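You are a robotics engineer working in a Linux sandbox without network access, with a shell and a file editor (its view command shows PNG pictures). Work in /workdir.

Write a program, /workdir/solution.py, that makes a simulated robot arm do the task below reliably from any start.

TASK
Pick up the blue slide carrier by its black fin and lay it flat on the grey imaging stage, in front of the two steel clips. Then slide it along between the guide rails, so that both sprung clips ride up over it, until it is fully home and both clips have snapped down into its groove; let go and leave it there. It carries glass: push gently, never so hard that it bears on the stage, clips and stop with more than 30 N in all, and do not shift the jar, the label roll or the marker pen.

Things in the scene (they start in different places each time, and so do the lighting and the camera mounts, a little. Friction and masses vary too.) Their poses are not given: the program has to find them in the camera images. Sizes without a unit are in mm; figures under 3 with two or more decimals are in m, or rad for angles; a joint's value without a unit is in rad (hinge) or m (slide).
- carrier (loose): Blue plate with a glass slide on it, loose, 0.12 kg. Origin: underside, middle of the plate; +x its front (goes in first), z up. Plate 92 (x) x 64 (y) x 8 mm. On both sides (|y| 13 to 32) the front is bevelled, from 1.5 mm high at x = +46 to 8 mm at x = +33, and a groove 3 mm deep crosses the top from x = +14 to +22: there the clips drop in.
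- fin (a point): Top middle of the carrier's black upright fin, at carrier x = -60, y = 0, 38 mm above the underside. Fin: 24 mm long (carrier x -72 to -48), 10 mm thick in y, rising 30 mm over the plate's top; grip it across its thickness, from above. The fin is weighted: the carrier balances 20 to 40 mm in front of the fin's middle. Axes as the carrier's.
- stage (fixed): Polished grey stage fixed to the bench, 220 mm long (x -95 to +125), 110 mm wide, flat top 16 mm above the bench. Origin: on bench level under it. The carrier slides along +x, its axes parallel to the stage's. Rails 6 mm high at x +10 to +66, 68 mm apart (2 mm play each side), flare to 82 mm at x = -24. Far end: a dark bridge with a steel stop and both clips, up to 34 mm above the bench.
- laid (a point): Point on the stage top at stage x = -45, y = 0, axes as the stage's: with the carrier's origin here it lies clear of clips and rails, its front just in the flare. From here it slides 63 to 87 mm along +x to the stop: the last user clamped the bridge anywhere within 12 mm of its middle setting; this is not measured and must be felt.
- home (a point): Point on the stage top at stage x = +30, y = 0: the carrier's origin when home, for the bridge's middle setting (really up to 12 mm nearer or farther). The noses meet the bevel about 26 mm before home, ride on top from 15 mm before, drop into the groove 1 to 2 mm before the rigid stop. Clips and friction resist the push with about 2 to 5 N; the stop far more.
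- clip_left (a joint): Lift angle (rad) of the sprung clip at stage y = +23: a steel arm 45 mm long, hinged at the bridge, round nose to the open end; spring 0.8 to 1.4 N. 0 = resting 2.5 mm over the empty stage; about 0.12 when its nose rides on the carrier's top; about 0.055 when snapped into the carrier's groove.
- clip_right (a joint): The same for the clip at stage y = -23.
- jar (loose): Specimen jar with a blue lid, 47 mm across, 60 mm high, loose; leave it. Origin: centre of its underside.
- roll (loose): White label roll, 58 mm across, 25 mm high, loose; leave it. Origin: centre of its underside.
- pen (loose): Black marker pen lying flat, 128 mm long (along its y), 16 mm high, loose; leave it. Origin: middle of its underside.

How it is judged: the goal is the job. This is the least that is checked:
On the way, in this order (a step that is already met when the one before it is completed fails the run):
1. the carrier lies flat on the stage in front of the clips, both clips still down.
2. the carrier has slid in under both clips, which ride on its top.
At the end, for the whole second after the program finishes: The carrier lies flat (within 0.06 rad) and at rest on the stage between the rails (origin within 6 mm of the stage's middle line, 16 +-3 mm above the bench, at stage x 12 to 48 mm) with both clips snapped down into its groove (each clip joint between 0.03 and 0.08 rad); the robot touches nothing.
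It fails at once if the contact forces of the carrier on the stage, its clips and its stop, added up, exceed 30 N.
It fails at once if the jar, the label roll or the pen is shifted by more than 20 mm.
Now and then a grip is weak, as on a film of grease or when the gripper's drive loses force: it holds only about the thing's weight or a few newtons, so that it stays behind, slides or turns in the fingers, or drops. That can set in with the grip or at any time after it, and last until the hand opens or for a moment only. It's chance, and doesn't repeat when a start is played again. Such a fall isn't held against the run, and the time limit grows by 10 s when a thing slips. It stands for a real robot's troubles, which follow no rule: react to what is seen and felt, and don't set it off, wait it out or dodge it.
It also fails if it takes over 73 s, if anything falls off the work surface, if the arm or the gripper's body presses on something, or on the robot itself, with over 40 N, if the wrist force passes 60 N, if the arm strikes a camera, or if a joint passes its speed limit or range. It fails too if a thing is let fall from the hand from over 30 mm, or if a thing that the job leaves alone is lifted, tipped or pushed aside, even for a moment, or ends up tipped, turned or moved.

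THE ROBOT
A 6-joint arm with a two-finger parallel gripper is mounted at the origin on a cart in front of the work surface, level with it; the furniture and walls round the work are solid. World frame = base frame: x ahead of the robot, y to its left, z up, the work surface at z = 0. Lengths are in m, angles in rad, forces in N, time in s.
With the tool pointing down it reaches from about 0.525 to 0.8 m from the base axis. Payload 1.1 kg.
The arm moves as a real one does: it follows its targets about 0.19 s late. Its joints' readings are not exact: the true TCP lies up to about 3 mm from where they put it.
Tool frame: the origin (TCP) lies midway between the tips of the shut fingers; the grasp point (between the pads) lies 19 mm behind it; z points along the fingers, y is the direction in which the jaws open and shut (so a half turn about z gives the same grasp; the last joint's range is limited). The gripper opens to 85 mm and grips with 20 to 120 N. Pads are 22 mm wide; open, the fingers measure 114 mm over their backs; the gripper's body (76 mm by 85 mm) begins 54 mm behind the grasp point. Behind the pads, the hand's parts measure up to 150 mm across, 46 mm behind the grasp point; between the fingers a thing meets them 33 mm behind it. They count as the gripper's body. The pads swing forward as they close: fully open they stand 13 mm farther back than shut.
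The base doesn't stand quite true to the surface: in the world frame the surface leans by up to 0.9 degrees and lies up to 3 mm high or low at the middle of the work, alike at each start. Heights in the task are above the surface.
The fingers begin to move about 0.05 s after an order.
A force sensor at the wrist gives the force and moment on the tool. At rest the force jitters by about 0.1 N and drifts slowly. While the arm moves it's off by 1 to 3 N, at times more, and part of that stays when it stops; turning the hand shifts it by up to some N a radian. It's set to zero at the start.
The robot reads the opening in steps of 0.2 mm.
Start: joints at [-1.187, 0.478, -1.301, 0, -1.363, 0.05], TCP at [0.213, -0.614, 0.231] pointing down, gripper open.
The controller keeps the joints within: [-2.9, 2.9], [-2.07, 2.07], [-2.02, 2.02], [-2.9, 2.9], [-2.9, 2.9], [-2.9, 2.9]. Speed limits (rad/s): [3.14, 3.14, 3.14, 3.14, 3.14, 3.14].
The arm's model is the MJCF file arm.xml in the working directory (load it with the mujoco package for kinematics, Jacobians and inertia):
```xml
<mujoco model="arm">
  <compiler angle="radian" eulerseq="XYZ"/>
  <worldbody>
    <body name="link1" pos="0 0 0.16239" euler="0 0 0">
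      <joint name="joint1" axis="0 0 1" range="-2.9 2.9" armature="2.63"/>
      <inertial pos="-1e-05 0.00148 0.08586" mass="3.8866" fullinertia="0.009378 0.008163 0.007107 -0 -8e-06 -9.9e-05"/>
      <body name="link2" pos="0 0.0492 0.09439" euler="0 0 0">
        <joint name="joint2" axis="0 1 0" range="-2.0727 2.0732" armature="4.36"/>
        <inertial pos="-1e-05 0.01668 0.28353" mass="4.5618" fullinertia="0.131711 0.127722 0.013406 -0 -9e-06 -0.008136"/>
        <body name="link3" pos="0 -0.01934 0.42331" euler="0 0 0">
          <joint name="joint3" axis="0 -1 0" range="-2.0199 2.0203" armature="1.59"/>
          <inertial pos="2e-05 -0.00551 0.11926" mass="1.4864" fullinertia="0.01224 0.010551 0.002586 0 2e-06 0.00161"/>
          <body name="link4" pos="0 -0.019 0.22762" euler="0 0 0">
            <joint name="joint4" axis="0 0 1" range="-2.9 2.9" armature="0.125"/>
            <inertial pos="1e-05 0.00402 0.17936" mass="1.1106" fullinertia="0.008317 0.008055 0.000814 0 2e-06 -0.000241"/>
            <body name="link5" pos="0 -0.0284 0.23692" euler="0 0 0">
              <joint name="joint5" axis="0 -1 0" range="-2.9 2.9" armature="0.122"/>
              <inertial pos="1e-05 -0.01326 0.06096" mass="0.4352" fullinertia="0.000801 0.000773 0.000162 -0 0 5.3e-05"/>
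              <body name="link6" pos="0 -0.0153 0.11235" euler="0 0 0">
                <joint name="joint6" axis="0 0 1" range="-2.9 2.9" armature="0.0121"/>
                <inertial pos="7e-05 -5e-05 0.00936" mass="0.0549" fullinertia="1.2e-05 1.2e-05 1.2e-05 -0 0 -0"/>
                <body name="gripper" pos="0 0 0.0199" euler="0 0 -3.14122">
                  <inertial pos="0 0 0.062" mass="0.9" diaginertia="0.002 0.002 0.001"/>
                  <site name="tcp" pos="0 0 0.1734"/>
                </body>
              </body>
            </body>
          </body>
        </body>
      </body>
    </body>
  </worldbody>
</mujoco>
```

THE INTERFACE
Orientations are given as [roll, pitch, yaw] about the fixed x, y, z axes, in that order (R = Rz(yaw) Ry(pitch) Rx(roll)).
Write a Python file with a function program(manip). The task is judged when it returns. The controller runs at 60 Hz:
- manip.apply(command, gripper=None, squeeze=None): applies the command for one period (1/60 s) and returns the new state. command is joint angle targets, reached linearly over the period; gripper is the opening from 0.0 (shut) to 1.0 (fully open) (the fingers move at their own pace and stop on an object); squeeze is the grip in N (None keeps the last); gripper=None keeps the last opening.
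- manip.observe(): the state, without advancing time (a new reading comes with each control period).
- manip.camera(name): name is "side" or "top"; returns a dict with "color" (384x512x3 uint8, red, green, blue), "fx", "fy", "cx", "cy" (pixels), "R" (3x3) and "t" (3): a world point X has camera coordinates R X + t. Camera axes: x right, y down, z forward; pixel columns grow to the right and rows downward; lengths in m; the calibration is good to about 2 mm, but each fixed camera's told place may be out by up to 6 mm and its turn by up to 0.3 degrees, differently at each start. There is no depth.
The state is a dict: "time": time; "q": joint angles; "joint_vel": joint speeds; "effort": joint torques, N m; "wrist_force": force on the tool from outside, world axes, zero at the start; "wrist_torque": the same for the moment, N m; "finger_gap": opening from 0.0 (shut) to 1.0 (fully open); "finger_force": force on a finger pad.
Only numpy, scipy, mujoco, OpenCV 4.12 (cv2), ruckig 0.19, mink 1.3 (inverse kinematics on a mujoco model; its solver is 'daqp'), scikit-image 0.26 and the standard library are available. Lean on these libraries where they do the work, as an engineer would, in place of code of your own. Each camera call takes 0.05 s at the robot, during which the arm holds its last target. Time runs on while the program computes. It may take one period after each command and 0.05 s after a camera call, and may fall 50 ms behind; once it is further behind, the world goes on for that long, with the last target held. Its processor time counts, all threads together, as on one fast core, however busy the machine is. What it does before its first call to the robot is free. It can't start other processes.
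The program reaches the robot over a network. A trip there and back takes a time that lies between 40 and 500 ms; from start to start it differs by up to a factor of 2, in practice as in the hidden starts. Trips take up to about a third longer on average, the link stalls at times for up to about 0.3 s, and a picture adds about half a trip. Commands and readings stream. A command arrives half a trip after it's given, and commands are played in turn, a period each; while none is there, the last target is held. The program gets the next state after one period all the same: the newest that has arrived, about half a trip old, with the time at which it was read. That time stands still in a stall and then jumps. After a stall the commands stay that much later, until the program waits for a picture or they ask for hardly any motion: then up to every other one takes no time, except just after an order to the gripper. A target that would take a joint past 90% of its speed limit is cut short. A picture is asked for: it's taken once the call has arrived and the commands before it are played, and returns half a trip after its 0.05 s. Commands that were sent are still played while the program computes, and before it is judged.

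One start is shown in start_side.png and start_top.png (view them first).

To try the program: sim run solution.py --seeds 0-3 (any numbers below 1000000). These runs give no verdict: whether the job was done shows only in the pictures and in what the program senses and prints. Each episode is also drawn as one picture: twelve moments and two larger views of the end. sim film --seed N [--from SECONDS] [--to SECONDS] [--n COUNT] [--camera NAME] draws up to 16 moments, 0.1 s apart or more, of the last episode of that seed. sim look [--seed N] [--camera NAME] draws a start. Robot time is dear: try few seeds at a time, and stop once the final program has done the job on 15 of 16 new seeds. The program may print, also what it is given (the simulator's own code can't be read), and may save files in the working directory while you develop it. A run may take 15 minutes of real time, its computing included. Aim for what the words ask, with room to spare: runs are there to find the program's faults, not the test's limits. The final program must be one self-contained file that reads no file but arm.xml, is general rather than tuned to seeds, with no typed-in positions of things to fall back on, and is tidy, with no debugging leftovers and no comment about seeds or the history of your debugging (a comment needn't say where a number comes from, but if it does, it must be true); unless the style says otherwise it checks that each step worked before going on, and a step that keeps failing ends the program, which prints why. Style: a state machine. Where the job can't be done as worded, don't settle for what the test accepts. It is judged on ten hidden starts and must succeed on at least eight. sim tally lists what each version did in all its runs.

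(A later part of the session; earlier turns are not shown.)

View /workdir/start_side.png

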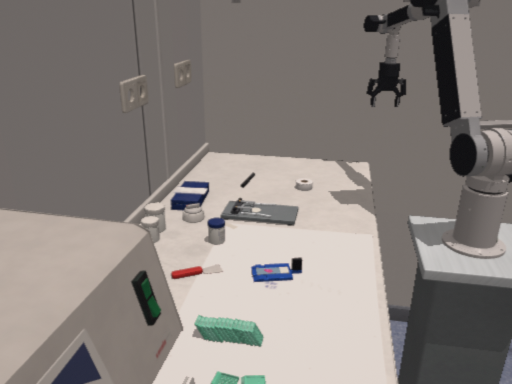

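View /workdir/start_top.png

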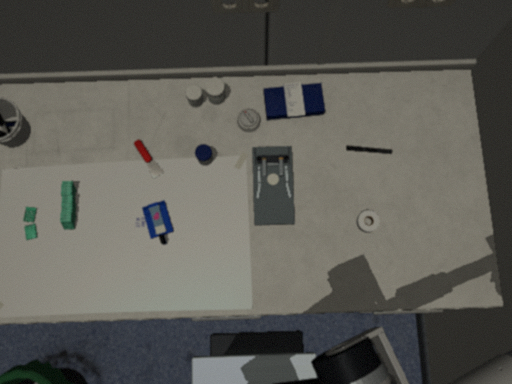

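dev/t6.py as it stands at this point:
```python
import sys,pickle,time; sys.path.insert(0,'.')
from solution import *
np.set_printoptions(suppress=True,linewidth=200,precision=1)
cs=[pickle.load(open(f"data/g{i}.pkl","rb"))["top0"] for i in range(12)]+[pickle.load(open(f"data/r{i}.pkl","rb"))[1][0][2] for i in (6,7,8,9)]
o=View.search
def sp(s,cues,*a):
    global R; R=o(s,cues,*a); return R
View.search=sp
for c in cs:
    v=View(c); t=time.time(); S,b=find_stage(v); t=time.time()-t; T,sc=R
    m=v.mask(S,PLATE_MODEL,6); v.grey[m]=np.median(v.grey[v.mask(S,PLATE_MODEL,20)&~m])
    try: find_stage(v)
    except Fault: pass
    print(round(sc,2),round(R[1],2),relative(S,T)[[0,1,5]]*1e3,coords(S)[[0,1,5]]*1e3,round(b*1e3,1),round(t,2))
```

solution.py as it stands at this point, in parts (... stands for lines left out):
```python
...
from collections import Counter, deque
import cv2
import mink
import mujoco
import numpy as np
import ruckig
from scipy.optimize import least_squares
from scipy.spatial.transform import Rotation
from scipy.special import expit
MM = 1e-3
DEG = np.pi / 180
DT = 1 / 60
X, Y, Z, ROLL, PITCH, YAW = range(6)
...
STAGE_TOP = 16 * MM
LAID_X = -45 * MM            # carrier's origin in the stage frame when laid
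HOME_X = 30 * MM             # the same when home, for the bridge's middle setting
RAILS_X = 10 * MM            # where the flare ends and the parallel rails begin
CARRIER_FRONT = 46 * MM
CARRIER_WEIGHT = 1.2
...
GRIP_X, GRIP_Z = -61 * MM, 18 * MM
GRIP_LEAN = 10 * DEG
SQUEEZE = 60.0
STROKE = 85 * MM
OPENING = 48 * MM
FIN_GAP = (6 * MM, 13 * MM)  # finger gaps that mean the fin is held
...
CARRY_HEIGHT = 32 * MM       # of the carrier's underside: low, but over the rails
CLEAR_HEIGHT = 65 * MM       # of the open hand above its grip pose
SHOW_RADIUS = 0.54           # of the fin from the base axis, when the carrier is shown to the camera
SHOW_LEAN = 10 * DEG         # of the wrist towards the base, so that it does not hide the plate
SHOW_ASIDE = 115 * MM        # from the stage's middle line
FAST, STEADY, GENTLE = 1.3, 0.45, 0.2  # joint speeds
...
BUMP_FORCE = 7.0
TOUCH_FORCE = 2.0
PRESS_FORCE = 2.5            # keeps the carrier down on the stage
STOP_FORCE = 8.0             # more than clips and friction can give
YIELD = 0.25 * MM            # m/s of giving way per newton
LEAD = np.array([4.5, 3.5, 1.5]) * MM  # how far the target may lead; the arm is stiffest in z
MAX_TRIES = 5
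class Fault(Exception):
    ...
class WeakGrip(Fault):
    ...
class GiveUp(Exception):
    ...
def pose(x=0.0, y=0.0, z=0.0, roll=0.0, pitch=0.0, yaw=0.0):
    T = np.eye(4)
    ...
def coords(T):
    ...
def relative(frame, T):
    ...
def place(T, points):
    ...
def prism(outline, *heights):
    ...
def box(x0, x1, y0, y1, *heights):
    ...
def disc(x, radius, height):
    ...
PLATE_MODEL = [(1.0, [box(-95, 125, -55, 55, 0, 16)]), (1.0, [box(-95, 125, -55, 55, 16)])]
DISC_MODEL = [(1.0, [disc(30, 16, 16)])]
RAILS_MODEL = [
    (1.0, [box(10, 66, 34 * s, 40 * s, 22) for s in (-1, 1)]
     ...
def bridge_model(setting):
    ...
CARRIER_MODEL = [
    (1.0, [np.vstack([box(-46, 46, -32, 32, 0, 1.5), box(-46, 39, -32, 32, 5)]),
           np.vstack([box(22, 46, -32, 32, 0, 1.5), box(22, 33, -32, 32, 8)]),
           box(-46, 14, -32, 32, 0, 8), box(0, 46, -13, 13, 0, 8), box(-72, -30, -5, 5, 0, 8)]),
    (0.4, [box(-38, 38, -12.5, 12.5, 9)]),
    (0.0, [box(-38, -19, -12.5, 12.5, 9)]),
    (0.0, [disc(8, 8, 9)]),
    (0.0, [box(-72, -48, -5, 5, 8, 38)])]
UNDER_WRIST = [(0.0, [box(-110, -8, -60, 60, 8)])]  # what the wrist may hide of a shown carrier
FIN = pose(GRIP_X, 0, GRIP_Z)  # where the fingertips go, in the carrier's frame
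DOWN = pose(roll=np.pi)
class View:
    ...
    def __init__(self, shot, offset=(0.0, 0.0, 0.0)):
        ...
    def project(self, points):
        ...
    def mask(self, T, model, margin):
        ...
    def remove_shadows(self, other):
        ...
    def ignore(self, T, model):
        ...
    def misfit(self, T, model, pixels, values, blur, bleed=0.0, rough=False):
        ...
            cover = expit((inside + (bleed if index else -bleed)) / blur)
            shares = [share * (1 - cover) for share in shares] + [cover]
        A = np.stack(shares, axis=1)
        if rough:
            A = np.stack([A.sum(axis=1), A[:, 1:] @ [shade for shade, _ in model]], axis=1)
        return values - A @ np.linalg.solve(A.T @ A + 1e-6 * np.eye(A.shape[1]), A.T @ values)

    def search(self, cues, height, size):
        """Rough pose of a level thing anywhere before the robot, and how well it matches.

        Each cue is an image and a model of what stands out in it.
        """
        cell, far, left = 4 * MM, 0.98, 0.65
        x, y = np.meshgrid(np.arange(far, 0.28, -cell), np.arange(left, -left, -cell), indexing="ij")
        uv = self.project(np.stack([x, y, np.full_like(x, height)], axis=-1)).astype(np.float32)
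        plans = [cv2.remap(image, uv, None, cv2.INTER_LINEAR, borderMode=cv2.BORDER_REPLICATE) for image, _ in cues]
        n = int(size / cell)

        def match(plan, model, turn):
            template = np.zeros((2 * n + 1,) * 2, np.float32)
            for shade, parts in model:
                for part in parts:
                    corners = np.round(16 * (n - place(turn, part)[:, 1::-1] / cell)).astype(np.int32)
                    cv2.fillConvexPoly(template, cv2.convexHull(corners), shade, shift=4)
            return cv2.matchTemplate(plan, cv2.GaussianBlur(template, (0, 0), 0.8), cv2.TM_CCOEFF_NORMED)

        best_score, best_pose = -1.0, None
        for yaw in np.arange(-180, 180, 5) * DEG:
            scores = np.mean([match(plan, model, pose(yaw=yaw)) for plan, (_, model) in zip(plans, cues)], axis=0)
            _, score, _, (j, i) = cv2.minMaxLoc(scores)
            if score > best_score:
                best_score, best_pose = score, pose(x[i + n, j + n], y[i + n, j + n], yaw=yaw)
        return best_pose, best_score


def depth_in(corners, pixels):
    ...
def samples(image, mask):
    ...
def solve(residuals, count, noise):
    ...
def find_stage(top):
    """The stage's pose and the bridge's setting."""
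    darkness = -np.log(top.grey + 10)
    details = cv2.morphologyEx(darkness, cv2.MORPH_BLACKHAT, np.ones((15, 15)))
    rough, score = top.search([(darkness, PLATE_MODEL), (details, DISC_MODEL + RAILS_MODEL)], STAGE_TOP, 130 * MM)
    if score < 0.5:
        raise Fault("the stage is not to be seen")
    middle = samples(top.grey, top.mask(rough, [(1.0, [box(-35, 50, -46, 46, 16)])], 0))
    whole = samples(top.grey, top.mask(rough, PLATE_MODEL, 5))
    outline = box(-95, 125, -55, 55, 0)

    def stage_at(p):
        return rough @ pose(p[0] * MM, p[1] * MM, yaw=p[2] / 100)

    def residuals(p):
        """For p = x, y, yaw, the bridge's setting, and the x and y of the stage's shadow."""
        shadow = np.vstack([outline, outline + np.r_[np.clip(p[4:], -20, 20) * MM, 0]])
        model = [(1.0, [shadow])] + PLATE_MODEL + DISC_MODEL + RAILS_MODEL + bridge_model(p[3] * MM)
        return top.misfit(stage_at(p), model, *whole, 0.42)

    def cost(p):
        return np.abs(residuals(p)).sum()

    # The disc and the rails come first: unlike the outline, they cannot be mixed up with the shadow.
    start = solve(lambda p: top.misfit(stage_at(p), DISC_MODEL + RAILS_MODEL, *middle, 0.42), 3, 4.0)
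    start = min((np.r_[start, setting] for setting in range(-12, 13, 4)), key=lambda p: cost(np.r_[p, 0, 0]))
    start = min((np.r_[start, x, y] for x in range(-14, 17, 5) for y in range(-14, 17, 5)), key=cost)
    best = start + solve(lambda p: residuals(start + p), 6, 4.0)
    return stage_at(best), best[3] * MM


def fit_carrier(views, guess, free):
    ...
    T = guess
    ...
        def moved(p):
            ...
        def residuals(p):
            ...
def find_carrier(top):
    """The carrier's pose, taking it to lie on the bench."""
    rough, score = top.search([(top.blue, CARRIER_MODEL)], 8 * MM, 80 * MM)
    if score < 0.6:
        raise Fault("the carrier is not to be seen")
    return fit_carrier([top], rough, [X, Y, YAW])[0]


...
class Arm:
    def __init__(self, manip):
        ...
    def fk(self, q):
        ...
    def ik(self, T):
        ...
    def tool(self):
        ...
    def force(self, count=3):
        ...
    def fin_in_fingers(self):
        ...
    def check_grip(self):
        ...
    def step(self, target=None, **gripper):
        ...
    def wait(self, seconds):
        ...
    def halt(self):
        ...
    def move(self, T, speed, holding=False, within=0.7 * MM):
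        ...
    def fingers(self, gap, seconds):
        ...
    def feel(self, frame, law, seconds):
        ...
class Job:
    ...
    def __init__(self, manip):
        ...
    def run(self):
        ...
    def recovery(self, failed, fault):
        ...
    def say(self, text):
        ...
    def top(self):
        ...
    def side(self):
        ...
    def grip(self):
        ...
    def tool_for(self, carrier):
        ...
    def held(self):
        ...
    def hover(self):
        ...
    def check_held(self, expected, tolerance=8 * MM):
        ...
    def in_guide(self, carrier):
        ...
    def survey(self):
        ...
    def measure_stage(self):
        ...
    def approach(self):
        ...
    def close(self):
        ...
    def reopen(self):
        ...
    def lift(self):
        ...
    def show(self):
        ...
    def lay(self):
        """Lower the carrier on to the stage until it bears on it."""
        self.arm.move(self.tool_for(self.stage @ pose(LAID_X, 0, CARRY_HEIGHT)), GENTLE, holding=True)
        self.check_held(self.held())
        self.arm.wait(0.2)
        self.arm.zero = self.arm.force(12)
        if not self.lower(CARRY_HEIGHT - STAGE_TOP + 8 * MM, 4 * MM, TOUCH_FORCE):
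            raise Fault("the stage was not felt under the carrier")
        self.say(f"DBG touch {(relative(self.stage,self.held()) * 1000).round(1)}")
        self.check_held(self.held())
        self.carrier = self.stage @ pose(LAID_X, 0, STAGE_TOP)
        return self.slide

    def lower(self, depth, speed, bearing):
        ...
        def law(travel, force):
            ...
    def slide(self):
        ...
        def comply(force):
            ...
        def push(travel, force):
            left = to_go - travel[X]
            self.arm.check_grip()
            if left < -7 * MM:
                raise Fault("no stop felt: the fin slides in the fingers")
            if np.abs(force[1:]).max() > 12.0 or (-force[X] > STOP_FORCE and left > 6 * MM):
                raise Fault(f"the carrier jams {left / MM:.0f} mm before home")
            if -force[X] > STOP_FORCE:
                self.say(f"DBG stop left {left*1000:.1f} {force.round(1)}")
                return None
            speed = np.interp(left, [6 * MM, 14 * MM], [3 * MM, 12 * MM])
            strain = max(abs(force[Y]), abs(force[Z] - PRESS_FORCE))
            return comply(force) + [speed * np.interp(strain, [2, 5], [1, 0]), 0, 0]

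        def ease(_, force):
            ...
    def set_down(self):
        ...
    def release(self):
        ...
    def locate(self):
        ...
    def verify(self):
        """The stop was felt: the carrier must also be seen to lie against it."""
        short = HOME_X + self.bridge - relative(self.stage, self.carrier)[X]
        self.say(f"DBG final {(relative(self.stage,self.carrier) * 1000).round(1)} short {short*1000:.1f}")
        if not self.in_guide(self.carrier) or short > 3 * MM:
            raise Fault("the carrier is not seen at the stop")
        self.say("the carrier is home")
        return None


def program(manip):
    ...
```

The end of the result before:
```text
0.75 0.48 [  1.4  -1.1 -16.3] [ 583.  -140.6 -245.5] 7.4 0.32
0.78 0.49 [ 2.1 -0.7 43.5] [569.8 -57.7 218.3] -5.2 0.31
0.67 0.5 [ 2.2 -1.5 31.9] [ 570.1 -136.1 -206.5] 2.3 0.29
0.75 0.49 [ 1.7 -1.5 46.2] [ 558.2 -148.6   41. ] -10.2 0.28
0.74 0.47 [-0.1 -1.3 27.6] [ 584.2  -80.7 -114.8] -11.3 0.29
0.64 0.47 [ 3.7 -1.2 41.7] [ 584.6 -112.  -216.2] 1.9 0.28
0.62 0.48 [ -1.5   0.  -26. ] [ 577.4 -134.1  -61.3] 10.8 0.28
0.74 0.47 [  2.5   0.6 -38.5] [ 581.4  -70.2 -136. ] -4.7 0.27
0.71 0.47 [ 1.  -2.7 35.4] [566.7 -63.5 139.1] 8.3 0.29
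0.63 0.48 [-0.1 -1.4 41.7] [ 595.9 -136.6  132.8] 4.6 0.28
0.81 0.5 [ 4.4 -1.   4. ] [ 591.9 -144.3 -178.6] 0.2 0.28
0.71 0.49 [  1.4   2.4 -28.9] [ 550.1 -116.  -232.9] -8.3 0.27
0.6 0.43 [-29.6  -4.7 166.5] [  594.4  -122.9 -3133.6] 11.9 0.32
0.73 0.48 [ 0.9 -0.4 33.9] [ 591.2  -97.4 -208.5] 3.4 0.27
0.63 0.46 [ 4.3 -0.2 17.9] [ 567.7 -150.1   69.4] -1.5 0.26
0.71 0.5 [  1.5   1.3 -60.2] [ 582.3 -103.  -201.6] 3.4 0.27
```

```bash
cd /workdir; python3 - <<'E'
s=open('solution.py').read()
def rep(a,b):
    global s
    assert a in s,a
    s=s.replace(a,b)
rep('''    rough, score = top.search([(darkness, PLATE_MODEL), (details, DISC_MODEL + RAILS_MODEL)], STAGE_TOP, 130 * MM)
    if score < 0.5:''','''    cues = [(darkness, PLATE_MODEL), (details, DISC_MODEL + RAILS_MODEL), (details, RAILS_MODEL)]
    away_from_robot = np.arange(-90, 91, 3) * DEG  # the arm could not push any other way
    rough, score = top.search(cues, away_from_robot, STAGE_TOP, 130 * MM)
    if score < 0.4:''')
rep("def search(self, cues, height, size):","def search(self, cues, yaws, height, size):")
rep("for yaw in np.arange(-180, 180, 5) * DEG:","for yaw in yaws:")
rep("[(top.blue, CARRIER_MODEL)], 8 * MM","[(top.blue, CARRIER_MODEL)], np.arange(-180, 180, 6) * DEG, 8 * MM")
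open('solution.py','w').write(s)
E
cat >> dev/t6.py <<'E'
rng=np.random.default_rng(0); E=[]
for c in cs:
    S,b=find_stage(View(c))
    for k in range(5):
        v=View(c); u=v.project(place(S,[rng.uniform(-.12,.1),rng.uniform(-.06,.06),0])); a=rng.uniform(0,6.3); d=np.array([np.cos(a),np.sin(a)])*200
        m=np.zeros_like(v.grey); cv2.line(m,tuple(u.astype(int)),tuple((u+d).astype(int)),1,int(rng.uniform(20,45)))
        v.grey=v.grey*(1-.45*cv2.GaussianBlur(m,(0,0),.8))
        try: S2,b2=find_stage(v); E.append(np.r_[relative(S,S2)[[0,1,5]]*1e3,(b2-b)*1e3,R[1]*10])
        except Fault: print("fault",R[1])
E=np.array(E); print(np.percentile(abs(E),[0,50,90,100],axis=0))
E
OMP_NUM_THREADS=1 python3 dev/t6.py
```

```text
0.66 0.43 [  5.2  -0.1 -16.4] [ 583.  -140.6 -245.4] 7.3 0.33
0.65 0.41 [ 2.2 -0.7 -8.8] [569.7 -57.7 218.2] -5.1 0.32
0.54 0.41 [ 2.2 -1.5 -3. ] [ 570.1 -136.1 -206.5] 2.3 0.3
0.63 0.4 [ 1.7 -1.5 11.3] [ 558.2 -148.6   41. ] -10.2 0.29
0.63 0.39 [ 3.9 -0.9 10.1] [ 584.2  -80.7 -114.9] -11.3 0.29
0.53 0.38 [ 7.6 -0.3  6.8] [ 584.6 -112.  -216.2] 1.9 0.31
0.5 0.39 [2.6 0.3 8.9] [ 577.4 -134.1  -61.3] 11.0 0.31
0.63 0.38 [  2.5   0.6 -21.1] [ 581.4  -70.2 -136. ] -4.7 0.3
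0.62 0.39 [ 5.5  0.7 18. ] [566.7 -63.5 139.1] 8.3 0.31
0.51 0.41 [-0.1 -1.4 24.3] [ 595.9 -136.6  132.8] 4.6 0.3
0.71 0.41 [ 4.4 -1.  21.5] [ 591.9 -144.3 -178.6] 0.2 0.31
0.6 0.41 [  1.4   2.4 -28.9] [ 550.1 -116.  -232.9] -8.3 0.29
0.49 0.4 [ 3.3 -1.6  1.3] [ 564.7 -124.4   -1.3] -3.6 0.31
0.61 0.4 [ 0.9 -0.4 -1. ] [ 591.2  -97.4 -208.5] 3.4 0.29
0.52 0.39 [  4.3  -0.2 -17. ] [ 567.7 -150.1   69.4] -1.5 0.29
0.62 0.42 [ 1.4  1.3 -8. ] [ 582.3 -103.  -201.4] 3.3 0.29
fault 0.3871438503265381
[[   0.     0.1    0.2    0.     4. ]
 [   0.9    0.8    9.5    0.8    5.6]
 [  14.4    5.1   93.4   15.6    6.2]
 [  94.7  242.9 1872.7   69.2    6.7]]
```

```bash
cd /workdir; cp solution.py dev/s0.py; for v in '[(-top.grey, PLATE_MODEL + [(0.0, p) for _, p in DISC_MODEL + RAILS_MODEL]), (details, DISC_MODEL + RAILS_MODEL + bridge_model(0.0)[1:])]' '[(-top.grey, PLATE_MODEL + [(0.0, p) for _, p in DISC_MODEL + RAILS_MODEL]), (details, DISC_MODEL + RAILS_MODEL)]' '[(darkness, PLATE_MODEL + [(0.0, p) for _, p in DISC_MODEL + RAILS_MODEL]), (details, DISC_MODEL + RAILS_MODEL)]'; do python3 - "$v" <<'E'
import sys,re
s=open('dev/s0.py').read()
s=re.sub(r"    cues = .*",lambda m:"    cues = "+sys.argv[1],s); open('solution.py','w').write(s)
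E
OMP_NUM_THREADS=1 python3 dev/t6.py; done
```

```text
0.87 0.47 [  5.2  -0.1 -16.4] [ 583.  -140.6 -245.4] 7.3 0.31
0.91 0.47 [-1.7  0.1 -8.9] [569.7 -57.7 218.3] -5.1 0.31
0.86 0.48 [ 2.2 -1.5 -3. ] [ 570.1 -136.1 -206.5] 2.3 0.26
0.87 0.47 [ 1.7 -1.5 11.3] [ 558.2 -148.6   41. ] -10.2 0.26
0.88 0.45 [-0.1 -1.3 10.1] [ 584.2  -80.7 -114.8] -11.3 0.26
0.85 0.43 [ 3.7 -1.2  6.8] [ 584.6 -112.  -216.2] 1.9 0.28
0.8 0.45 [2.6 0.3 8.9] [ 577.4 -134.1  -61.3] 11.0 0.3
0.89 0.44 [  2.5   0.6 -21.1] [ 581.4  -70.2 -136. ] -4.7 0.29
0.86 0.45 [  5.5   0.7 -34.4] [566.7 -63.5 139.1] 8.3 0.29
0.83 0.44 [ 3.9 -1.9 24.3] [ 595.9 -136.6  132.8] 4.5 0.28
0.91 0.47 [ 0.4 -1.7 21.6] [ 591.9 -144.3 -178.7] 0.2 0.29
0.87 0.45 [ -2.5   1.5 -28.8] [ 550.1 -116.  -233. ] -8.3 0.28
0.75 0.46 [-0.8 -1.6  1.2] [ 564.8 -124.4   -1.2] -3.7 0.26
0.87 0.46 [ 0.9 -0.4 -1. ] [ 591.2  -97.4 -208.5] 3.4 0.28
0.85 0.44 [  0.3   0.1 -17. ] [ 567.7 -150.1   69.3] -1.5 0.27
0.87 0.48 [ 1.4  1.3 -8. ] [ 582.3 -103.  -201.4] 3.3 0.27
[[  0.1   0.    0.2   0.    6. ]
 [  0.8   0.6   8.6   0.7   7.7]
 [  2.7   2.2  38.7   3.5   8.3]
 [ 18.6   9.2 104.9  26.1   8.7]]
0.81 0.44 [ 1.3 -1.1 36. ] [ 583.  -140.6 -245.5] 7.3 0.26
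0.8 0.45 [ 2.2 -0.7 -8.8] [569.7 -57.7 218.2] -5.1 0.27
0.71 0.47 [ 2.2 -1.5 -3. ] [ 570.1 -136.1 -206.5] 2.3 0.24
0.8 0.44 [ 1.7 -1.5 11.3] [ 558.2 -148.6   41. ] -10.2 0.23
0.79 0.44 [-0.1 -1.3 10.1] [ 584.2  -80.7 -114.8] -11.3 0.23
0.7 0.44 [ 3.7 -1.2  6.8] [ 584.6 -112.  -216.2] 1.9 0.25
0.66 0.43 [-1.5  0.   9. ] [ 577.5 -134.1  -61.4] 10.8 0.25
0.79 0.43 [  2.5   0.6 -21.1] [ 581.4  -70.2 -136. ] -4.7 0.24
0.76 0.44 [ 1.5  1.3 17.9] [566.7 -63.5 139.1] 8.3 0.26
0.67 0.44 [-0.1 -1.4 24.3] [ 595.9 -136.6  132.8] 4.6 0.25
0.85 0.45 [ 0.4 -1.7 21.6] [ 591.9 -144.3 -178.7] 0.2 0.25
0.74 0.45 [  1.4   2.4 -28.9] [ 550.1 -116.  -232.9] -8.3 0.24
0.61 0.43 [ 3.3 -1.6  1.3] [ 564.7 -124.4   -1.3] -3.6 0.25
0.77 0.45 [ 0.9 -0.4 -1. ] [ 591.2  -97.4 -208.5] 3.4 0.24
0.68 0.43 [  4.3  -0.2 -17. ] [ 567.7 -150.1   69.4] -1.5 0.24
0.75 0.47 [ 1.4  1.3 -8. ] [ 582.3 -103.  -201.4] 3.3 0.25
[[   0.     0.     0.4    0.     4.4]
 [   0.8    0.8    9.9    0.7    6.6]
 [   2.9    3.1   40.     4.1    7.4]
 [ 109.5  193.2 1631.7   97.1    8.1]]
0.78 0.43 [ 1.3 -1.1 36. ] [ 583.  -140.6 -245.5] 7.3 0.27
0.79 0.44 [ 2.2 -0.7 -8.8] [569.7 -57.7 218.2] -5.1 0.27
0.69 0.46 [ 2.2 -1.5 -3. ] [ 570.1 -136.1 -206.5] 2.3 0.25
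0.77 0.44 [ 1.7 -1.5 11.3] [ 558.2 -148.6   41. ] -10.2 0.23
0.76 0.43 [-0.1 -1.3 10.1] [ 584.2  -80.7 -114.8] -11.3 0.24
0.66 0.43 [ 3.7 -1.2  6.8] [ 584.6 -112.  -216.2] 1.9 0.26
0.64 0.43 [-1.5  0.   9. ] [ 577.5 -134.1  -61.4] 10.8 0.26
0.76 0.43 [  2.5   0.6 -21.1] [ 581.4  -70.2 -136. ] -4.7 0.24
0.74 0.44 [  1.5   1.3 -34.4] [566.7 -63.5 139.1] 8.3 0.27
0.65 0.43 [-0.1 -1.4 24.3] [ 595.9 -136.6  132.8] 4.6 0.25
0.83 0.45 [ 0.4 -1.7 21.6] [ 591.9 -144.3 -178.7] 0.2 0.26
0.73 0.45 [  1.4   2.4 -28.9] [ 550.1 -116.  -232.9] -8.3 0.24
0.6 0.43 [ 3.3 -1.6  1.3] [ 564.7 -124.4   -1.3] -3.6 0.26
0.76 0.44 [ 0.9 -0.4 -1. ] [ 591.2  -97.4 -208.5] 3.4 0.24
0.64 0.42 [  4.3  -0.2 -17. ] [ 567.7 -150.1   69.4] -1.5 0.24
0.74 0.47 [ 1.4  1.3 -8. ] [ 582.3 -103.  -201.4] 3.3 0.24
[[   0.     0.     0.3    0.     4.4]
 [   0.8    0.8    9.4    0.7    6.6]
 [   2.9    3.1   43.7    4.1    7.3]
 [ 109.5  193.2 1631.7   97.1    8.1]]
```

```bash
cd /workdir; python3 - <<'E'
import re
s=open('dev/s0.py').read()
def rep(a,b):
    global s
    assert a in s,a
    s=s.replace(a,b)
rep('''    darkness = -np.log(top.grey + 10)
    details = cv2.morphologyEx(darkness, cv2.MORPH_BLACKHAT, np.ones((15, 15)))
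''','''    details = cv2.morphologyEx(np.log(top.grey + 10), cv2.MORPH_TOPHAT, np.ones((15, 15)))
    bright_parts = DISC_MODEL + RAILS_MODEL
''')
s=re.sub(r"    cues = .*",'''    cues = [(-top.grey, PLATE_MODEL + [(0.0, parts) for _, parts in bright_parts]),
            (details, bright_parts + bridge_model(0.0)[1:])]''',s)
rep("score < 0.4:","score < 0.58:")
rep("PLATE_MODEL + DISC_MODEL + RAILS_MODEL + bridge_model(p","PLATE_MODEL + bright_parts + bridge_model(p")
rep("stage_at(p), DISC_MODEL + RAILS_MODEL,","stage_at(p), bright_parts,")
rep("> 12.0 or","> JAM_FORCE or")
rep("YIELD =","JAM_FORCE = 14.0             # across the push\nYIELD =")
rep('''self.say(f"DBG stop left {left*1000:.1f} {force.round(1)}")''','''self.say(f"stop felt {left / MM:.1f} mm before where it was seen")''')
rep('self.say("the carrier is home")','self.say(f"the carrier is home, seen {short / MM:.1f} mm from the stop")')
s="".join(l for l in s.splitlines(True) if "DBG" not in l)
rep('''        self.carrier = self.stage @ pose(LAID_X, 0, STAGE_TOP)
''','''        self.carrier = self.stage @ pose(LAID_X, 0, STAGE_TOP)
        self.say("the carrier is laid on the stage")
''')
open('solution.py','w').write(s)
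E
cat > dev/t7.py <<'E'
import sys,pickle; sys.path.insert(0,'.')
from solution import *
for i in range(2,10):
    pics=pickle.load(open(f"data/r{i}.pkl","rb"))[1]; tops=[c for n,t,c in pics if n=="top"]; o=[]
    for c in (tops[0],tops[-1]):
        v=View(c); f=lambda:v.search([(v.blue, CARRIER_MODEL)], np.arange(-180, 180, 6) * DEG, 8 * MM, 80 * MM)
        T,s=f(); v.blue[v.mask(T,CARRIER_MODEL,4)]=0; o+=[s,f()[1]]
    print(np.round(o,2))
E
python3 dev/t7.py; cat solution.py
```

```text
[0.94 0.75 0.86 0.75]
[0.92 0.71 0.84 0.72]
[0.92 0.74 0.87 0.74]
[0.95 0.75 0.86 0.75]
[0.94 0.76 0.94 0.76]
[0.93 0.72 0.87 0.72]
[0.93 0.69 0.85 0.69]
[0.94 0.77 0.87 0.76]
"""Lay the slide carrier on the imaging stage and slide it home under the clips.

The top camera finds the stage and the carrier. Before laying, the held carrier is shown to
that camera beside the stage, which cancels the offset between camera and arm. The side camera
watches for slips in the fingers. The stage's top, the rails and the stop are felt with the
wrist sensor. Poses are 4x4 matrices; those of things are as the top camera sees them.
"""
from collections import Counter, deque

import cv2
import mink
import mujoco
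import numpy as np
import ruckig
from scipy.optimize import least_squares
from scipy.spatial.transform import Rotation
from scipy.special import expit

MM = 1e-3
DEG = np.pi / 180
DT = 1 / 60
X, Y, Z, ROLL, PITCH, YAW = range(6)

# The parts
STAGE_TOP = 16 * MM
LAID_X = -45 * MM            # carrier's origin in the stage frame when laid
HOME_X = 30 * MM             # the same when home, for the bridge's middle setting
RAILS_X = 10 * MM            # where the flare ends and the parallel rails begin
CARRIER_FRONT = 46 * MM
CARRIER_WEIGHT = 1.2

# The grip. The wrist leans out over the plate, or the elbow could not fold enough to lay it.
GRIP_X, GRIP_Z = -61 * MM, 18 * MM
GRIP_LEAN = 10 * DEG
SQUEEZE = 60.0
STROKE = 85 * MM
OPENING = 48 * MM
FIN_GAP = (6 * MM, 13 * MM)  # finger gaps that mean the fin is held

# Carrying
CARRY_HEIGHT = 32 * MM       # of the carrier's underside: low, but over the rails
CLEAR_HEIGHT = 65 * MM       # of the open hand above its grip pose
SHOW_RADIUS = 0.54           # of the fin from the base axis, when the carrier is shown to the camera
SHOW_LEAN = 10 * DEG         # of the wrist towards the base, so that it does not hide the plate
SHOW_ASIDE = 115 * MM        # from the stage's middle line
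FAST, STEADY, GENTLE = 1.3, 0.45, 0.2  # joint speeds

# Feeling
BUMP_FORCE = 7.0
TOUCH_FORCE = 2.0
PRESS_FORCE = 2.5            # keeps the carrier down on the stage
STOP_FORCE = 8.0             # more than clips and friction can give
JAM_FORCE = 14.0             # across the push
YIELD = 0.25 * MM            # m/s of giving way per newton
LEAD = np.array([4.5, 3.5, 1.5]) * MM  # how far the target may lead; the arm is stiffest in z

MAX_TRIES = 5


class Fault(Exception):
    """A step did not work, but may when tried again."""


class WeakGrip(Fault):
    """The fingers do not press on the fin as they should."""


class GiveUp(Exception):
    """The job cannot go on."""


# ---------------------------------------------------------------- geometry

def pose(x=0.0, y=0.0, z=0.0, roll=0.0, pitch=0.0, yaw=0.0):
    T = np.eye(4)
    T[:3, :3] = Rotation.from_euler("xyz", [roll, pitch, yaw]).as_matrix()
    T[:3, 3] = x, y, z
    return T


def coords(T):
    """x, y, z, roll, pitch, yaw of a pose."""
    return np.r_[T[:3, 3], Rotation.from_matrix(T[:3, :3]).as_euler("xyz")]


def relative(frame, T):
    return coords(np.linalg.inv(frame) @ T)


def place(T, points):
    return np.asarray(points) @ T[:3, :3].T + T[:3, 3]


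def prism(outline, *heights):
    """Corners of a convex part, from sizes in mm."""
    return np.array([(x, y, z) for x, y in outline for z in heights]) * MM


def box(x0, x1, y0, y1, *heights):
    return prism([(x0, y0), (x1, y0), (x1, y1), (x0, y1)], *heights)


def disc(x, radius, height):
    a = np.arange(12) * np.pi / 6
    return prism(zip(x + radius * np.cos(a), radius * np.sin(a)), height)


# A model is a list of layers, painted in order. A layer is (shade, convex parts), the shade saying
# roughly how much it stands out.

PLATE_MODEL = [(1.0, [box(-95, 125, -55, 55, 0, 16)]), (1.0, [box(-95, 125, -55, 55, 16)])]
DISC_MODEL = [(1.0, [disc(30, 16, 16)])]
RAILS_MODEL = [
    (1.0, [box(10, 66, 34 * s, 40 * s, 22) for s in (-1, 1)]
     + [prism([(10, 34 * s), (10, 40 * s), (-24, 47 * s), (-24, 41 * s)], 22) for s in (-1, 1)])]


def bridge_model(setting):
    """The bridge, the stop and the clips."""
    b = setting / MM
    return [(1.0, [box(85 + b, 105 + b, -44, 44, 26)]),
            (1.0, [box(79 + b, 85 + b, -14, 14, 26)]),
            (1.0, [box(49 + b, 98 + b, 18 * s, 28 * s, 28) for s in (-1, 1)])]


# The plate, the glass, its label, the specimen and the fin, by their blueness
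CARRIER_MODEL = [
    (1.0, [np.vstack([box(-46, 46, -32, 32, 0, 1.5), box(-46, 39, -32, 32, 5)]),
           np.vstack([box(22, 46, -32, 32, 0, 1.5), box(22, 33, -32, 32, 8)]),
           box(-46, 14, -32, 32, 0, 8), box(0, 46, -13, 13, 0, 8), box(-72, -30, -5, 5, 0, 8)]),
    (0.4, [box(-38, 38, -12.5, 12.5, 9)]),
    (0.0, [box(-38, -19, -12.5, 12.5, 9)]),
    (0.0, [disc(8, 8, 9)]),
    (0.0, [box(-72, -48, -5, 5, 8, 38)])]

UNDER_WRIST = [(0.0, [box(-110, -8, -60, 60, 8)])]  # what the wrist may hide of a shown carrier

FIN = pose(GRIP_X, 0, GRIP_Z)  # where the fingertips go, in the carrier's frame
DOWN = pose(roll=np.pi)


# ---------------------------------------------------------------- vision

class View:
    """A picture with its calibration. `offset` is added to world points before projecting."""

    def __init__(self, shot, offset=(0.0, 0.0, 0.0)):
        self.R = np.asarray(shot["R"])
        self.t = np.asarray(shot["t"]) + self.R @ offset
        self.focal = np.array([shot["fx"], shot["fy"]])
        self.centre = np.array([shot["cx"], shot["cy"]])
        rgb = shot["color"].astype(np.float32)
        self.grey = rgb.mean(axis=2)
        sample = rgb[::4, ::4].reshape(-1, 3)
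        brightness = sample.sum(axis=1)
        white = np.median(sample[brightness >= np.percentile(brightness, 75)], axis=0)
        r, g, b = np.moveaxis(rgb / white, 2, 0)
        self.blue = (b - (r + g) / 2) / (b + 0.2)  # hardly changed by shadows
        self.usable = np.ones(self.grey.shape, bool)

    def project(self, points):
        p = points @ self.R.T + self.t
        return self.focal * p[..., :2] / p[..., 2:] + self.centre

    def mask(self, T, model, margin):
        """The pixels within `margin` of the model."""
        mask = np.zeros(self.grey.shape, np.uint8)
        for _, parts in model:
            for part in parts:
                corners = np.round(self.project(place(T, part))).astype(np.int32)
                cv2.fillConvexPoly(mask, cv2.convexHull(corners), 1)
        return cv2.dilate(mask, cv2.getStructuringElement(cv2.MORPH_ELLIPSE, (2 * margin + 1,) * 2)) > 0

    def remove_shadows(self, other):
        """Take the brighter of this picture and another from the same camera, pixel by pixel."""
        lit = self.grey > np.median(self.grey)
        exposure = np.median(self.grey[lit] / (other.grey[lit] + 0.1))
        self.grey = np.maximum(self.grey, exposure * other.grey)

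    def ignore(self, T, model):
        self.usable &= ~self.mask(T, model, 1)

    def misfit(self, T, model, pixels, values, blur, bleed=0.0, rough=False):
        """Pixel values less the model's, drawn with the shades that suit them best.

        The first layer's neighbours, outside and inside, bleed that many pixels into it.
        With `rough`, the model's own shades are kept, but for contrast and brightness.
        """
        shares = [np.ones(len(pixels))]
        for index, (_, parts) in enumerate(model):
            inside = np.max([depth_in(self.project(place(T, part)), pixels) for part in parts], axis=0)
            cover = expit((inside + (bleed if index else -bleed)) / blur)
            shares = [share * (1 - cover) for share in shares] + [cover]
        A = np.stack(shares, axis=1)
        if rough:
            A = np.stack([A.sum(axis=1), A[:, 1:] @ [shade for shade, _ in model]], axis=1)
        return values - A @ np.linalg.solve(A.T @ A + 1e-6 * np.eye(A.shape[1]), A.T @ values)

    def search(self, cues, yaws, height, size):
        """Rough pose of a level thing anywhere before the robot, and how well it matches.

        Each cue is an image and a model of what stands out in it.
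        """
        cell, far, left = 4 * MM, 0.98, 0.65
        x, y = np.meshgrid(np.arange(far, 0.28, -cell), np.arange(left, -left, -cell), indexing="ij")
        uv = self.project(np.stack([x, y, np.full_like(x, height)], axis=-1)).astype(np.float32)
        plans = [cv2.remap(image, uv, None, cv2.INTER_LINEAR, borderMode=cv2.BORDER_REPLICATE) for image, _ in cues]
        n = int(size / cell)

        def match(plan, model, turn):
            template = np.zeros((2 * n + 1,) * 2, np.float32)
            for shade, parts in model:
                for part in parts:
                    corners = np.round(16 * (n - place(turn, part)[:, 1::-1] / cell)).astype(np.int32)
                    cv2.fillConvexPoly(template, cv2.convexHull(corners), shade, shift=4)
            return cv2.matchTemplate(plan, cv2.GaussianBlur(template, (0, 0), 0.8), cv2.TM_CCOEFF_NORMED)

        best_score, best_pose = -1.0, None
        for yaw in yaws:
            scores = np.mean([match(plan, model, pose(yaw=yaw)) for plan, (_, model) in zip(plans, cues)], axis=0)
            _, score, _, (j, i) = cv2.minMaxLoc(scores)
            if score > best_score:
                best_score, best_pose = score, pose(x[i + n, j + n], y[i + n, j + n], yaw=yaw)
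        return best_pose, best_score


def depth_in(corners, pixels):
    """How far each pixel lies inside the convex hull of the corners."""
    hull = corners[cv2.convexHull(corners.astype(np.float32), returnPoints=False)[:, 0]]
    edges = np.roll(hull, -1, axis=0) - hull
    inward = edges[:, ::-1] * [-1, 1] / (np.linalg.norm(edges, axis=1, keepdims=True) + 1e-9)
    return (inward @ pixels.T - (inward * hull).sum(axis=1, keepdims=True)).min(axis=0)


def samples(image, mask):
    v, u = np.nonzero(mask)
    return np.stack([u, v], axis=1).astype(float), image[v, u].astype(float)


def solve(residuals, count, noise):
    """Robust least squares from zero, in units of 1 mm or 0.01 rad."""
    return least_squares(lambda p: residuals(p - 5), np.full(count, 5.0), loss="soft_l1", f_scale=noise,
                         ftol=1e-3, xtol=1e-3, max_nfev=15).x - 5


def find_stage(top):
    """The stage's pose and the bridge's setting."""
    details = cv2.morphologyEx(np.log(top.grey + 10), cv2.MORPH_TOPHAT, np.ones((15, 15)))
    bright_parts = DISC_MODEL + RAILS_MODEL
    cues = [(-top.grey, PLATE_MODEL + [(0.0, parts) for _, parts in bright_parts]),
            (details, bright_parts + bridge_model(0.0)[1:])]
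    away_from_robot = np.arange(-90, 91, 3) * DEG  # the arm could not push any other way
    rough, score = top.search(cues, away_from_robot, STAGE_TOP, 130 * MM)
    if score < 0.58:
        raise Fault("the stage is not to be seen")
    middle = samples(top.grey, top.mask(rough, [(1.0, [box(-35, 50, -46, 46, 16)])], 0))
    whole = samples(top.grey, top.mask(rough, PLATE_MODEL, 5))
    outline = box(-95, 125, -55, 55, 0)

    def stage_at(p):
        return rough @ pose(p[0] * MM, p[1] * MM, yaw=p[2] / 100)

    def residuals(p):
        """For p = x, y, yaw, the bridge's setting, and the x and y of the stage's shadow."""
        shadow = np.vstack([outline, outline + np.r_[np.clip(p[4:], -20, 20) * MM, 0]])
        model = [(1.0, [shadow])] + PLATE_MODEL + bright_parts + bridge_model(p[3] * MM)
        return top.misfit(stage_at(p), model, *whole, 0.42)

    def cost(p):
        return np.abs(residuals(p)).sum()

    # The disc and the rails come first: unlike the outline, they cannot be mixed up with the shadow.
    start = solve(lambda p: top.misfit(stage_at(p), bright_parts, *middle, 0.42), 3, 4.0)
    start = min((np.r_[start, setting] for setting in range(-12, 13, 4)), key=lambda p: cost(np.r_[p, 0, 0]))
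    start = min((np.r_[start, x, y] for x in range(-14, 17, 5) for y in range(-14, 17, 5)), key=cost)
    best = start + solve(lambda p: residuals(start + p), 6, 4.0)
    return stage_at(best), best[3] * MM


def fit_carrier(views, guess, free):
    """The carrier's pose, refined along its own `free` axes, and the share of the picture it explains."""
    unit = np.array([MM, MM, MM, 0.01, 0.01, 0.01])
    T = guess
    for blur, margin, rough in ((2.0, 10, True), (0.8, 5, True), (0.35, 3, False)):
        data = []
        for view in views:
            mask = view.mask(T, CARRIER_MODEL, margin) & view.usable
            if mask.sum() < 100:
                return guess, 0.0
            data.append(samples(cv2.GaussianBlur(view.blue, (0, 0), 1.5 * blur) if rough else view.blue, mask))

        def moved(p):
            step = np.zeros(6)
            step[free] = p[:len(free)]
            return T @ pose(*step * unit)

        def residuals(p):
            trial = moved(p)
            return np.concatenate([view.misfit(trial, CARRIER_MODEL, *seen, blur, 0.6 * np.tanh(bleed), rough)
                                   for view, seen, bleed in zip(views, data, p[len(free):])])

        best = solve(residuals, len(free) + len(views), 0.06)
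        unexplained = residuals(best).var()
        T = moved(best)
    return T, 1 - unexplained / np.concatenate([values for _, values in data]).var()


def find_carrier(top):
    """The carrier's pose, taking it to lie on the bench."""
    rough, score = top.search([(top.blue, CARRIER_MODEL)], np.arange(-180, 180, 6) * DEG, 8 * MM, 80 * MM)
    if score < 0.6:
        raise Fault("the carrier is not to be seen")
    return fit_carrier([top], rough, [X, Y, YAW])[0]


# ---------------------------------------------------------------- the arm

class Arm:
    def __init__(self, manip):
        self.manip = manip
        model = mujoco.MjModel.from_xml_path("arm.xml")
        self.kinematics = mink.Configuration(model)
        self.task = mink.FrameTask("tcp", "site", position_cost=1.0, orientation_cost=0.3)
        self.limits = [mink.ConfigurationLimit(model, min_distance_from_limits=0.01)]
        self.state = manip.observe()
        self.target = np.array(self.state["q"])
        self.forces = deque([self.state["wrist_force"]], maxlen=12)
        self.zero = np.zeros(3)  # wrist force when nothing is touched
        self.stale = 0  # periods since the last new reading

    def fk(self, q):
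        self.kinematics.update(q)
        return self.kinematics.get_transform_frame_to_world("tcp", "site").as_matrix()

    def ik(self, T):
        self.kinematics.update(self.target)
        self.task.set_target(mink.SE3.from_matrix(T))
        for _ in range(60):
            velocity = mink.solve_ik(self.kinematics, [self.task], 1.0, "daqp", damping=1e-4, limits=self.limits)
            self.kinematics.integrate_inplace(velocity, 1.0)
            if np.linalg.norm(self.task.compute_error(self.kinematics)) < 2e-5:
                return self.kinematics.q
        raise GiveUp(f"the arm cannot reach {T[:3, 3].round(3)}")

    @property
    def tool(self):
        return self.fk(self.state["q"])

    def force(self, count=3):
        return np.mean(list(self.forces)[-count:], axis=0)
< truncated lines 359-366 >
...   if self.state["finger_force"] < 0.6 * SQUEEZE:
            raise WeakGrip("the grip is weak")

    def step(self, target=None, **gripper):
        if target is not None:
            self.target = np.array(target)
        state = self.manip.apply(self.target, **gripper)
        self.stale = 0 if state["time"] > self.state["time"] else self.stale + 1
        if not self.stale:
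            self.forces.append(state["wrist_force"])
        self.state = state

    def wait(self, seconds):
        """Hold the target until the readings have advanced by that long."""
        self.step()
        end = self.state["time"] + seconds
        while self.state["time"] < end:
            self.step()

    def halt(self):
        """Stop where the arm is, not at the target that it lags behind."""
        self.step(self.state["q"])
        self.wait(0.25)

    def move(self, T, speed, holding=False, within=0.7 * MM):
        """Move straight in joint space, stopping at a bump or when the fin is lost."""
        order = ruckig.InputParameter(6)
        order.current_position = self.target.tolist()
        order.target_position = self.ik(T).tolist()
        order.max_velocity = [speed] * 3 + [1.5 * speed] * 3
        order.max_acceleration = [3 * v for v in order.max_velocity]
        order.max_jerk = [25 * v for v in order.max_velocity]
        order.synchronization = ruckig.Synchronization.Phase
        path = ruckig.Trajectory(6)
        ruckig.Ruckig(6).calculate(order, path)
        harmless = np.array([self.force(), self.zero])
        limit = BUMP_FORCE * (2 if speed >= FAST else 1)
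        for t in np.arange(DT, path.duration + 2.0, DT):
            self.step(path.at_time(min(t, path.duration))[0])
            if np.linalg.norm(self.force() - harmless, axis=1).min() > limit:
                raise Fault("bumped into something")
            if holding:
                self.check_grip()
            miss = np.linalg.norm(self.tool[:3, 3] - T[:3, 3])
            if t >= path.duration and miss < within:
                return
        if miss > within + 3 * MM:
            raise Fault("the arm did not arrive")

    def fingers(self, gap, seconds):
        """Open or shut the fingers gradually, and wait for them."""
        for opening in np.linspace(self.state["finger_gap"], gap / STROKE, int(seconds / DT)):
            self.step(gripper=opening, squeeze=SQUEEZE)
        self.wait(0.35)

    def feel(self, frame, law, seconds):
        """Move the tool, without turning it, at the velocity that law(travel, force) gives.

        All three are along the axes of `frame`. Returns True once the law gives None, False when
        the time is up. The target never gets far ahead of the readings, so a slow or stalled link
        does not raise the force.
        """
        axes = frame[:3, :3]
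        start = self.fk(self.target)
        sent = np.zeros(3)
        for _ in range(int(seconds / DT)):
            travel = (self.tool[:3, 3] - start[:3, 3]) @ axes
            velocity = law(travel, (self.force() - self.zero) @ axes)
            if velocity is None:
                return True
            ahead = (sent - travel) * np.sign(velocity) > LEAD + 0.3 * np.abs(velocity)
            if self.stale < 4:
                sent += np.where(ahead, 0.0, velocity) * DT
            self.step(self.ik(pose(*axes @ sent) @ start))
        return False


# ---------------------------------------------------------------- the job

class Job:
    """The state machine: each state is a method that returns the next one."""

    def __init__(self, manip):
        self.manip = manip
        self.arm = Arm(manip)
        self.first_view = None
        self.stage = None
        self.bridge = 0.0               # its setting, as seen
        self.carrier = None             # where the carrier was last seen lying
        self.along = 0.0                # how far ahead of its place in the fingers the fin is held
        self.lean = GRIP_LEAN           # of the tool against the carrier
        self.twist = 0.0                # yaw of a held fin as seen, less the tool's as read
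        self.shift = np.zeros(3)        # the arm's coordinates less the top camera's
        self.side_offset = np.zeros(3)  # the side camera's coordinates less the top camera's
        self.felt_stop = False

    def run(self):
        state, failures = self.survey, Counter()
        while state:
            try:
                state = state()
            except Fault as fault:
                self.arm.halt()
                failures[state] += 1
                self.say(f"{state.__name__}: {fault}")
                if failures[state] >= MAX_TRIES:
                    raise GiveUp(f"{state.__name__} failed {MAX_TRIES} times, last because {fault}")
                state = self.recovery(state, fault)

    def recovery(self, failed, fault):
        if failed in (self.survey, self.measure_stage, self.locate):
            return failed
        if failed == self.verify:
            return self.approach
        if failed in (self.close, self.slide) and isinstance(fault, WeakGrip):
            return self.reopen
        if failed in (self.lift, self.show, self.lay):
            return self.set_down
        return self.release

    def say(self, text):
        print(f"{self.arm.state['time']:5.1f} s  {text}")

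    # Helpers

    def top(self):
        return View(self.manip.camera("top"))

    def side(self):
        return View(self.manip.camera("side"), self.side_offset)

    def grip(self):
        """The tool in the held carrier's frame."""
        return FIN @ pose(-self.along, pitch=self.lean, yaw=-self.twist) @ DOWN

    def tool_for(self, carrier):
        return pose(*self.shift) @ carrier @ self.grip()

    def held(self):
        """Where the carrier is if it has not slipped."""
        return pose(*-self.shift) @ self.arm.tool @ np.linalg.inv(self.grip())

    def hover(self):
        """Bring the open hand over the fin."""
        self.arm.step(gripper=OPENING / STROKE)
        self.arm.move(pose(z=CLEAR_HEIGHT) @ self.tool_for(self.carrier), FAST, within=4 * MM)

    def check_held(self, expected, tolerance=8 * MM):
        """Make sure with the side camera that the carrier sits in the fingers as expected."""
        seen, quality = fit_carrier([self.side()], expected, [X, Z, PITCH])
        slip = relative(expected, seen)
        if quality < 0.6 or abs(slip[PITCH]) > 3 * DEG or np.abs(slip[[X, Z]]).max() > tolerance:
            raise Fault("the carrier has slipped in the fingers")

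    def in_guide(self, carrier):
        """Whether a carrier with this pose is flat on the stage, lined up to be slid."""
        x, y, z, roll, pitch, yaw = relative(self.stage, carrier)
        flat = abs(z - STAGE_TOP) < MM and max(abs(roll), abs(pitch)) < DEG
        between_rails = x + CARRIER_FRONT > RAILS_X + 10 * MM and abs(y) < 8 * MM
        return flat and (between_rails or (abs(y) < 3 * MM and abs(yaw) < 3 * DEG))

    # States

    def survey(self):
        """Find the carrier, and bring the two cameras into agreement on it."""
        self.first_view, side = self.top(), View(self.manip.camera("side"))
        self.carrier = find_carrier(self.first_view)
        seen, quality = fit_carrier([side], self.carrier, [X, Y])
        if quality < 0.6:
            raise Fault("the side camera does not see the carrier")
        offset = seen[:3, 3] - self.carrier[:3, 3]
        sight = seen[:3, 3] + side.R.T @ side.t
        self.side_offset = offset - sight * (sight @ offset) / (sight @ sight)
        across = side.R[X] * [1, 1, 0]
        self.shift = across * (across @ offset) / 2  # along this line both cameras are equally good
        return self.measure_stage

    def measure_stage(self):
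        """Find the stage, from two pictures in which the arm's shadow falls differently."""
        self.hover()
        top = self.top()
        top.remove_shadows(self.first_view)
        self.stage, self.bridge = find_stage(top)
        return self.approach

    def approach(self):
        """Bring the open fingers down round the fin."""
        self.along = 0.0
        self.lean = GRIP_LEAN + max(0.0, -coords(self.carrier)[PITCH])
        self.felt_stop = False
        self.hover()
        self.arm.move(self.tool_for(self.carrier), GENTLE)
        return self.close

    def close(self):
        self.arm.zero = self.arm.force(12) - [0, 0, CARRIER_WEIGHT]
        self.arm.fingers(0.0, 0.8)
        self.arm.check_grip()
        return self.slide if self.in_guide(self.carrier) else self.lift

    def reopen(self):
        """The grip is weak but the carrier is lying down: open, to grip afresh."""
        self.arm.fingers(OPENING / 2, 0.3)
        return self.close

    def lift(self):
        x, y, z, _, _, yaw = coords(self.held())
        height = max(CARRY_HEIGHT, z + 15 * MM)
        self.arm.move(self.tool_for(pose(x, y, height, yaw=yaw)), GENTLE, holding=True, within=2 * MM)
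        self.check_held(self.held(), 15 * MM)  # loosely: the camera's offset is not measured yet
        return self.show

    def show(self):
        """Carry the carrier to beside the stage and measure it there with the top camera."""
        aside = np.copysign(SHOW_ASIDE, relative(self.stage, self.held())[Y])
        beside = self.stage @ pose(0, aside, CARRY_HEIGHT)
        radius = np.linalg.norm(self.tool_for(beside)[:2, 3])
        nose_up = FIN @ pose(pitch=-self.lean - SHOW_LEAN) @ np.linalg.inv(FIN)
        self.arm.move(self.tool_for(beside @ pose(SHOW_RADIUS - radius) @ nose_up), STEADY, holding=True)
        top, expected = self.top(), self.held()
        top.ignore(expected, UNDER_WRIST)
        seen, quality = fit_carrier([top], expected, [X, Y, YAW])
        error = relative(expected @ FIN, seen @ FIN)
        if quality < 0.7 or abs(error[YAW]) > 4 * DEG:
            raise Fault("the carrier is not square in the fingers")
        self.check_held(seen)
        # The pads centre the fin, so a sideways error is the camera's; lengthwise it is the grip's.
        self.shift = self.shift - expected[:3, Y] * error[Y]
        self.along += error[X]
        self.twist += error[YAW]
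        return self.lay

    def lay(self):
        """Lower the carrier on to the stage until it bears on it."""
        self.arm.move(self.tool_for(self.stage @ pose(LAID_X, 0, CARRY_HEIGHT)), GENTLE, holding=True)
        self.check_held(self.held())
        self.arm.wait(0.2)
        self.arm.zero = self.arm.force(12)
        if not self.lower(CARRY_HEIGHT - STAGE_TOP + 8 * MM, 4 * MM, TOUCH_FORCE):
            raise Fault("the stage was not felt under the carrier")
        self.check_held(self.held())
        self.carrier = self.stage @ pose(LAID_X, 0, STAGE_TOP)
        self.say("the carrier is laid on the stage")
        return self.slide

    def lower(self, depth, speed, bearing):
        """Go down by at most `depth` until the load bears with that force; True if it does."""
        def law(travel, force):
            return None if force[Z] > bearing or -travel[Z] > depth else np.array([0, 0, -speed])

        self.arm.feel(np.eye(4), law, 1.5 * depth / speed + 2.0)
        touched = self.arm.force()[Z] - self.arm.zero[Z] > bearing
        self.arm.halt()
        return touched

    def slide(self):
        """Push the carrier along the stage, giving way to the rails, until the stop is felt."""
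        to_go = HOME_X + self.bridge - relative(self.stage, self.held())[X]

        def comply(force):
            sideways = force[Y] - np.clip(force[Y], -0.7, 0.7)
            return YIELD * np.array([0, sideways, force[Z] - PRESS_FORCE])

        def push(travel, force):
            left = to_go - travel[X]
            self.arm.check_grip()
            if left < -7 * MM:
                raise Fault("no stop felt: the fin slides in the fingers")
            if np.abs(force[1:]).max() > JAM_FORCE or (-force[X] > STOP_FORCE and left > 6 * MM):
                raise Fault(f"the carrier jams {left / MM:.0f} mm before home")
            if -force[X] > STOP_FORCE:
                self.say(f"stop felt {left / MM:.1f} mm before where it was seen")
                return None
            speed = np.interp(left, [6 * MM, 14 * MM], [3 * MM, 12 * MM])
            strain = max(abs(force[Y]), abs(force[Z] - PRESS_FORCE))
            return comply(force) + [speed * np.interp(strain, [2, 5], [1, 0]), 0, 0]

        def ease(_, force):
            return None if -force[X] < STOP_FORCE / 2 else comply(force) - [1.5 * MM, 0, 0]

        if not self.arm.feel(self.stage, push, 20.0):
            raise Fault("the carrier does not advance")
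        self.arm.halt()
        self.arm.feel(self.stage, ease, 1.0)
        self.felt_stop = True
        return self.release

    def set_down(self):
        """After a slip: bring whatever is still in the fingers down before letting go."""
        if self.arm.fin_in_fingers():
            x, y, z, _, _, yaw = coords(self.held())
            self.arm.move(self.tool_for(pose(x, y, z, yaw=yaw)), GENTLE)
            self.lower(z + 3 * MM, 8 * MM, 6.0)
        return self.release

    def release(self):
        """Let go, and take the arm out of the cameras' way."""
        self.arm.fingers(OPENING, 0.7)
        self.arm.move(pose(z=CLEAR_HEIGHT) @ self.arm.tool, STEADY, within=10 * MM)
        bearing = np.arctan2(self.stage[Y, 3], self.stage[X, 3]) - 0.5
        self.arm.move(pose(yaw=bearing) @ pose(0.54, 0, 0.13) @ DOWN, FAST, within=15 * MM)
        return self.locate

    def locate(self):
        """See how the carrier lies: flat on the bench or the stage, or tilted on an edge."""
        top, side = self.top(), self.side()
        top.ignore(self.stage, bridge_model(self.bridge))
        side.ignore(self.stage, bridge_model(self.bridge) + RAILS_MODEL)
        guess = pose(z=STAGE_TOP / 2) @ find_carrier(top)
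        carrier, quality = fit_carrier([top, side], guess, [X, Y, Z, ROLL, PITCH, YAW])
        x, y, z, roll, pitch, yaw = coords(carrier)
        if quality < 0.6 or max(abs(roll), abs(pitch)) > 30 * DEG:
            raise Fault("the carrier does not lie where its fin can be gripped")
        if abs(roll) < 4 * DEG and abs(pitch) < 2.5 * DEG:
            carrier = pose(x, y, STAGE_TOP if z > STAGE_TOP / 2 else 0.0, yaw=yaw)
        self.carrier, _ = fit_carrier([top], carrier, [X, Y, YAW])
        return self.verify if self.felt_stop else self.approach

    def verify(self):
        """The stop was felt: the carrier must also be seen to lie against it."""
        short = HOME_X + self.bridge - relative(self.stage, self.carrier)[X]
        if not self.in_guide(self.carrier) or short > 3 * MM:
            raise Fault("the carrier is not seen at the stop")
        self.say(f"the carrier is home, seen {short / MM:.1f} mm from the stop")
        return None


def program(manip):
    try:
        Job(manip).run()
    except GiveUp as reason:
        print(f"stopped: {reason}")
```

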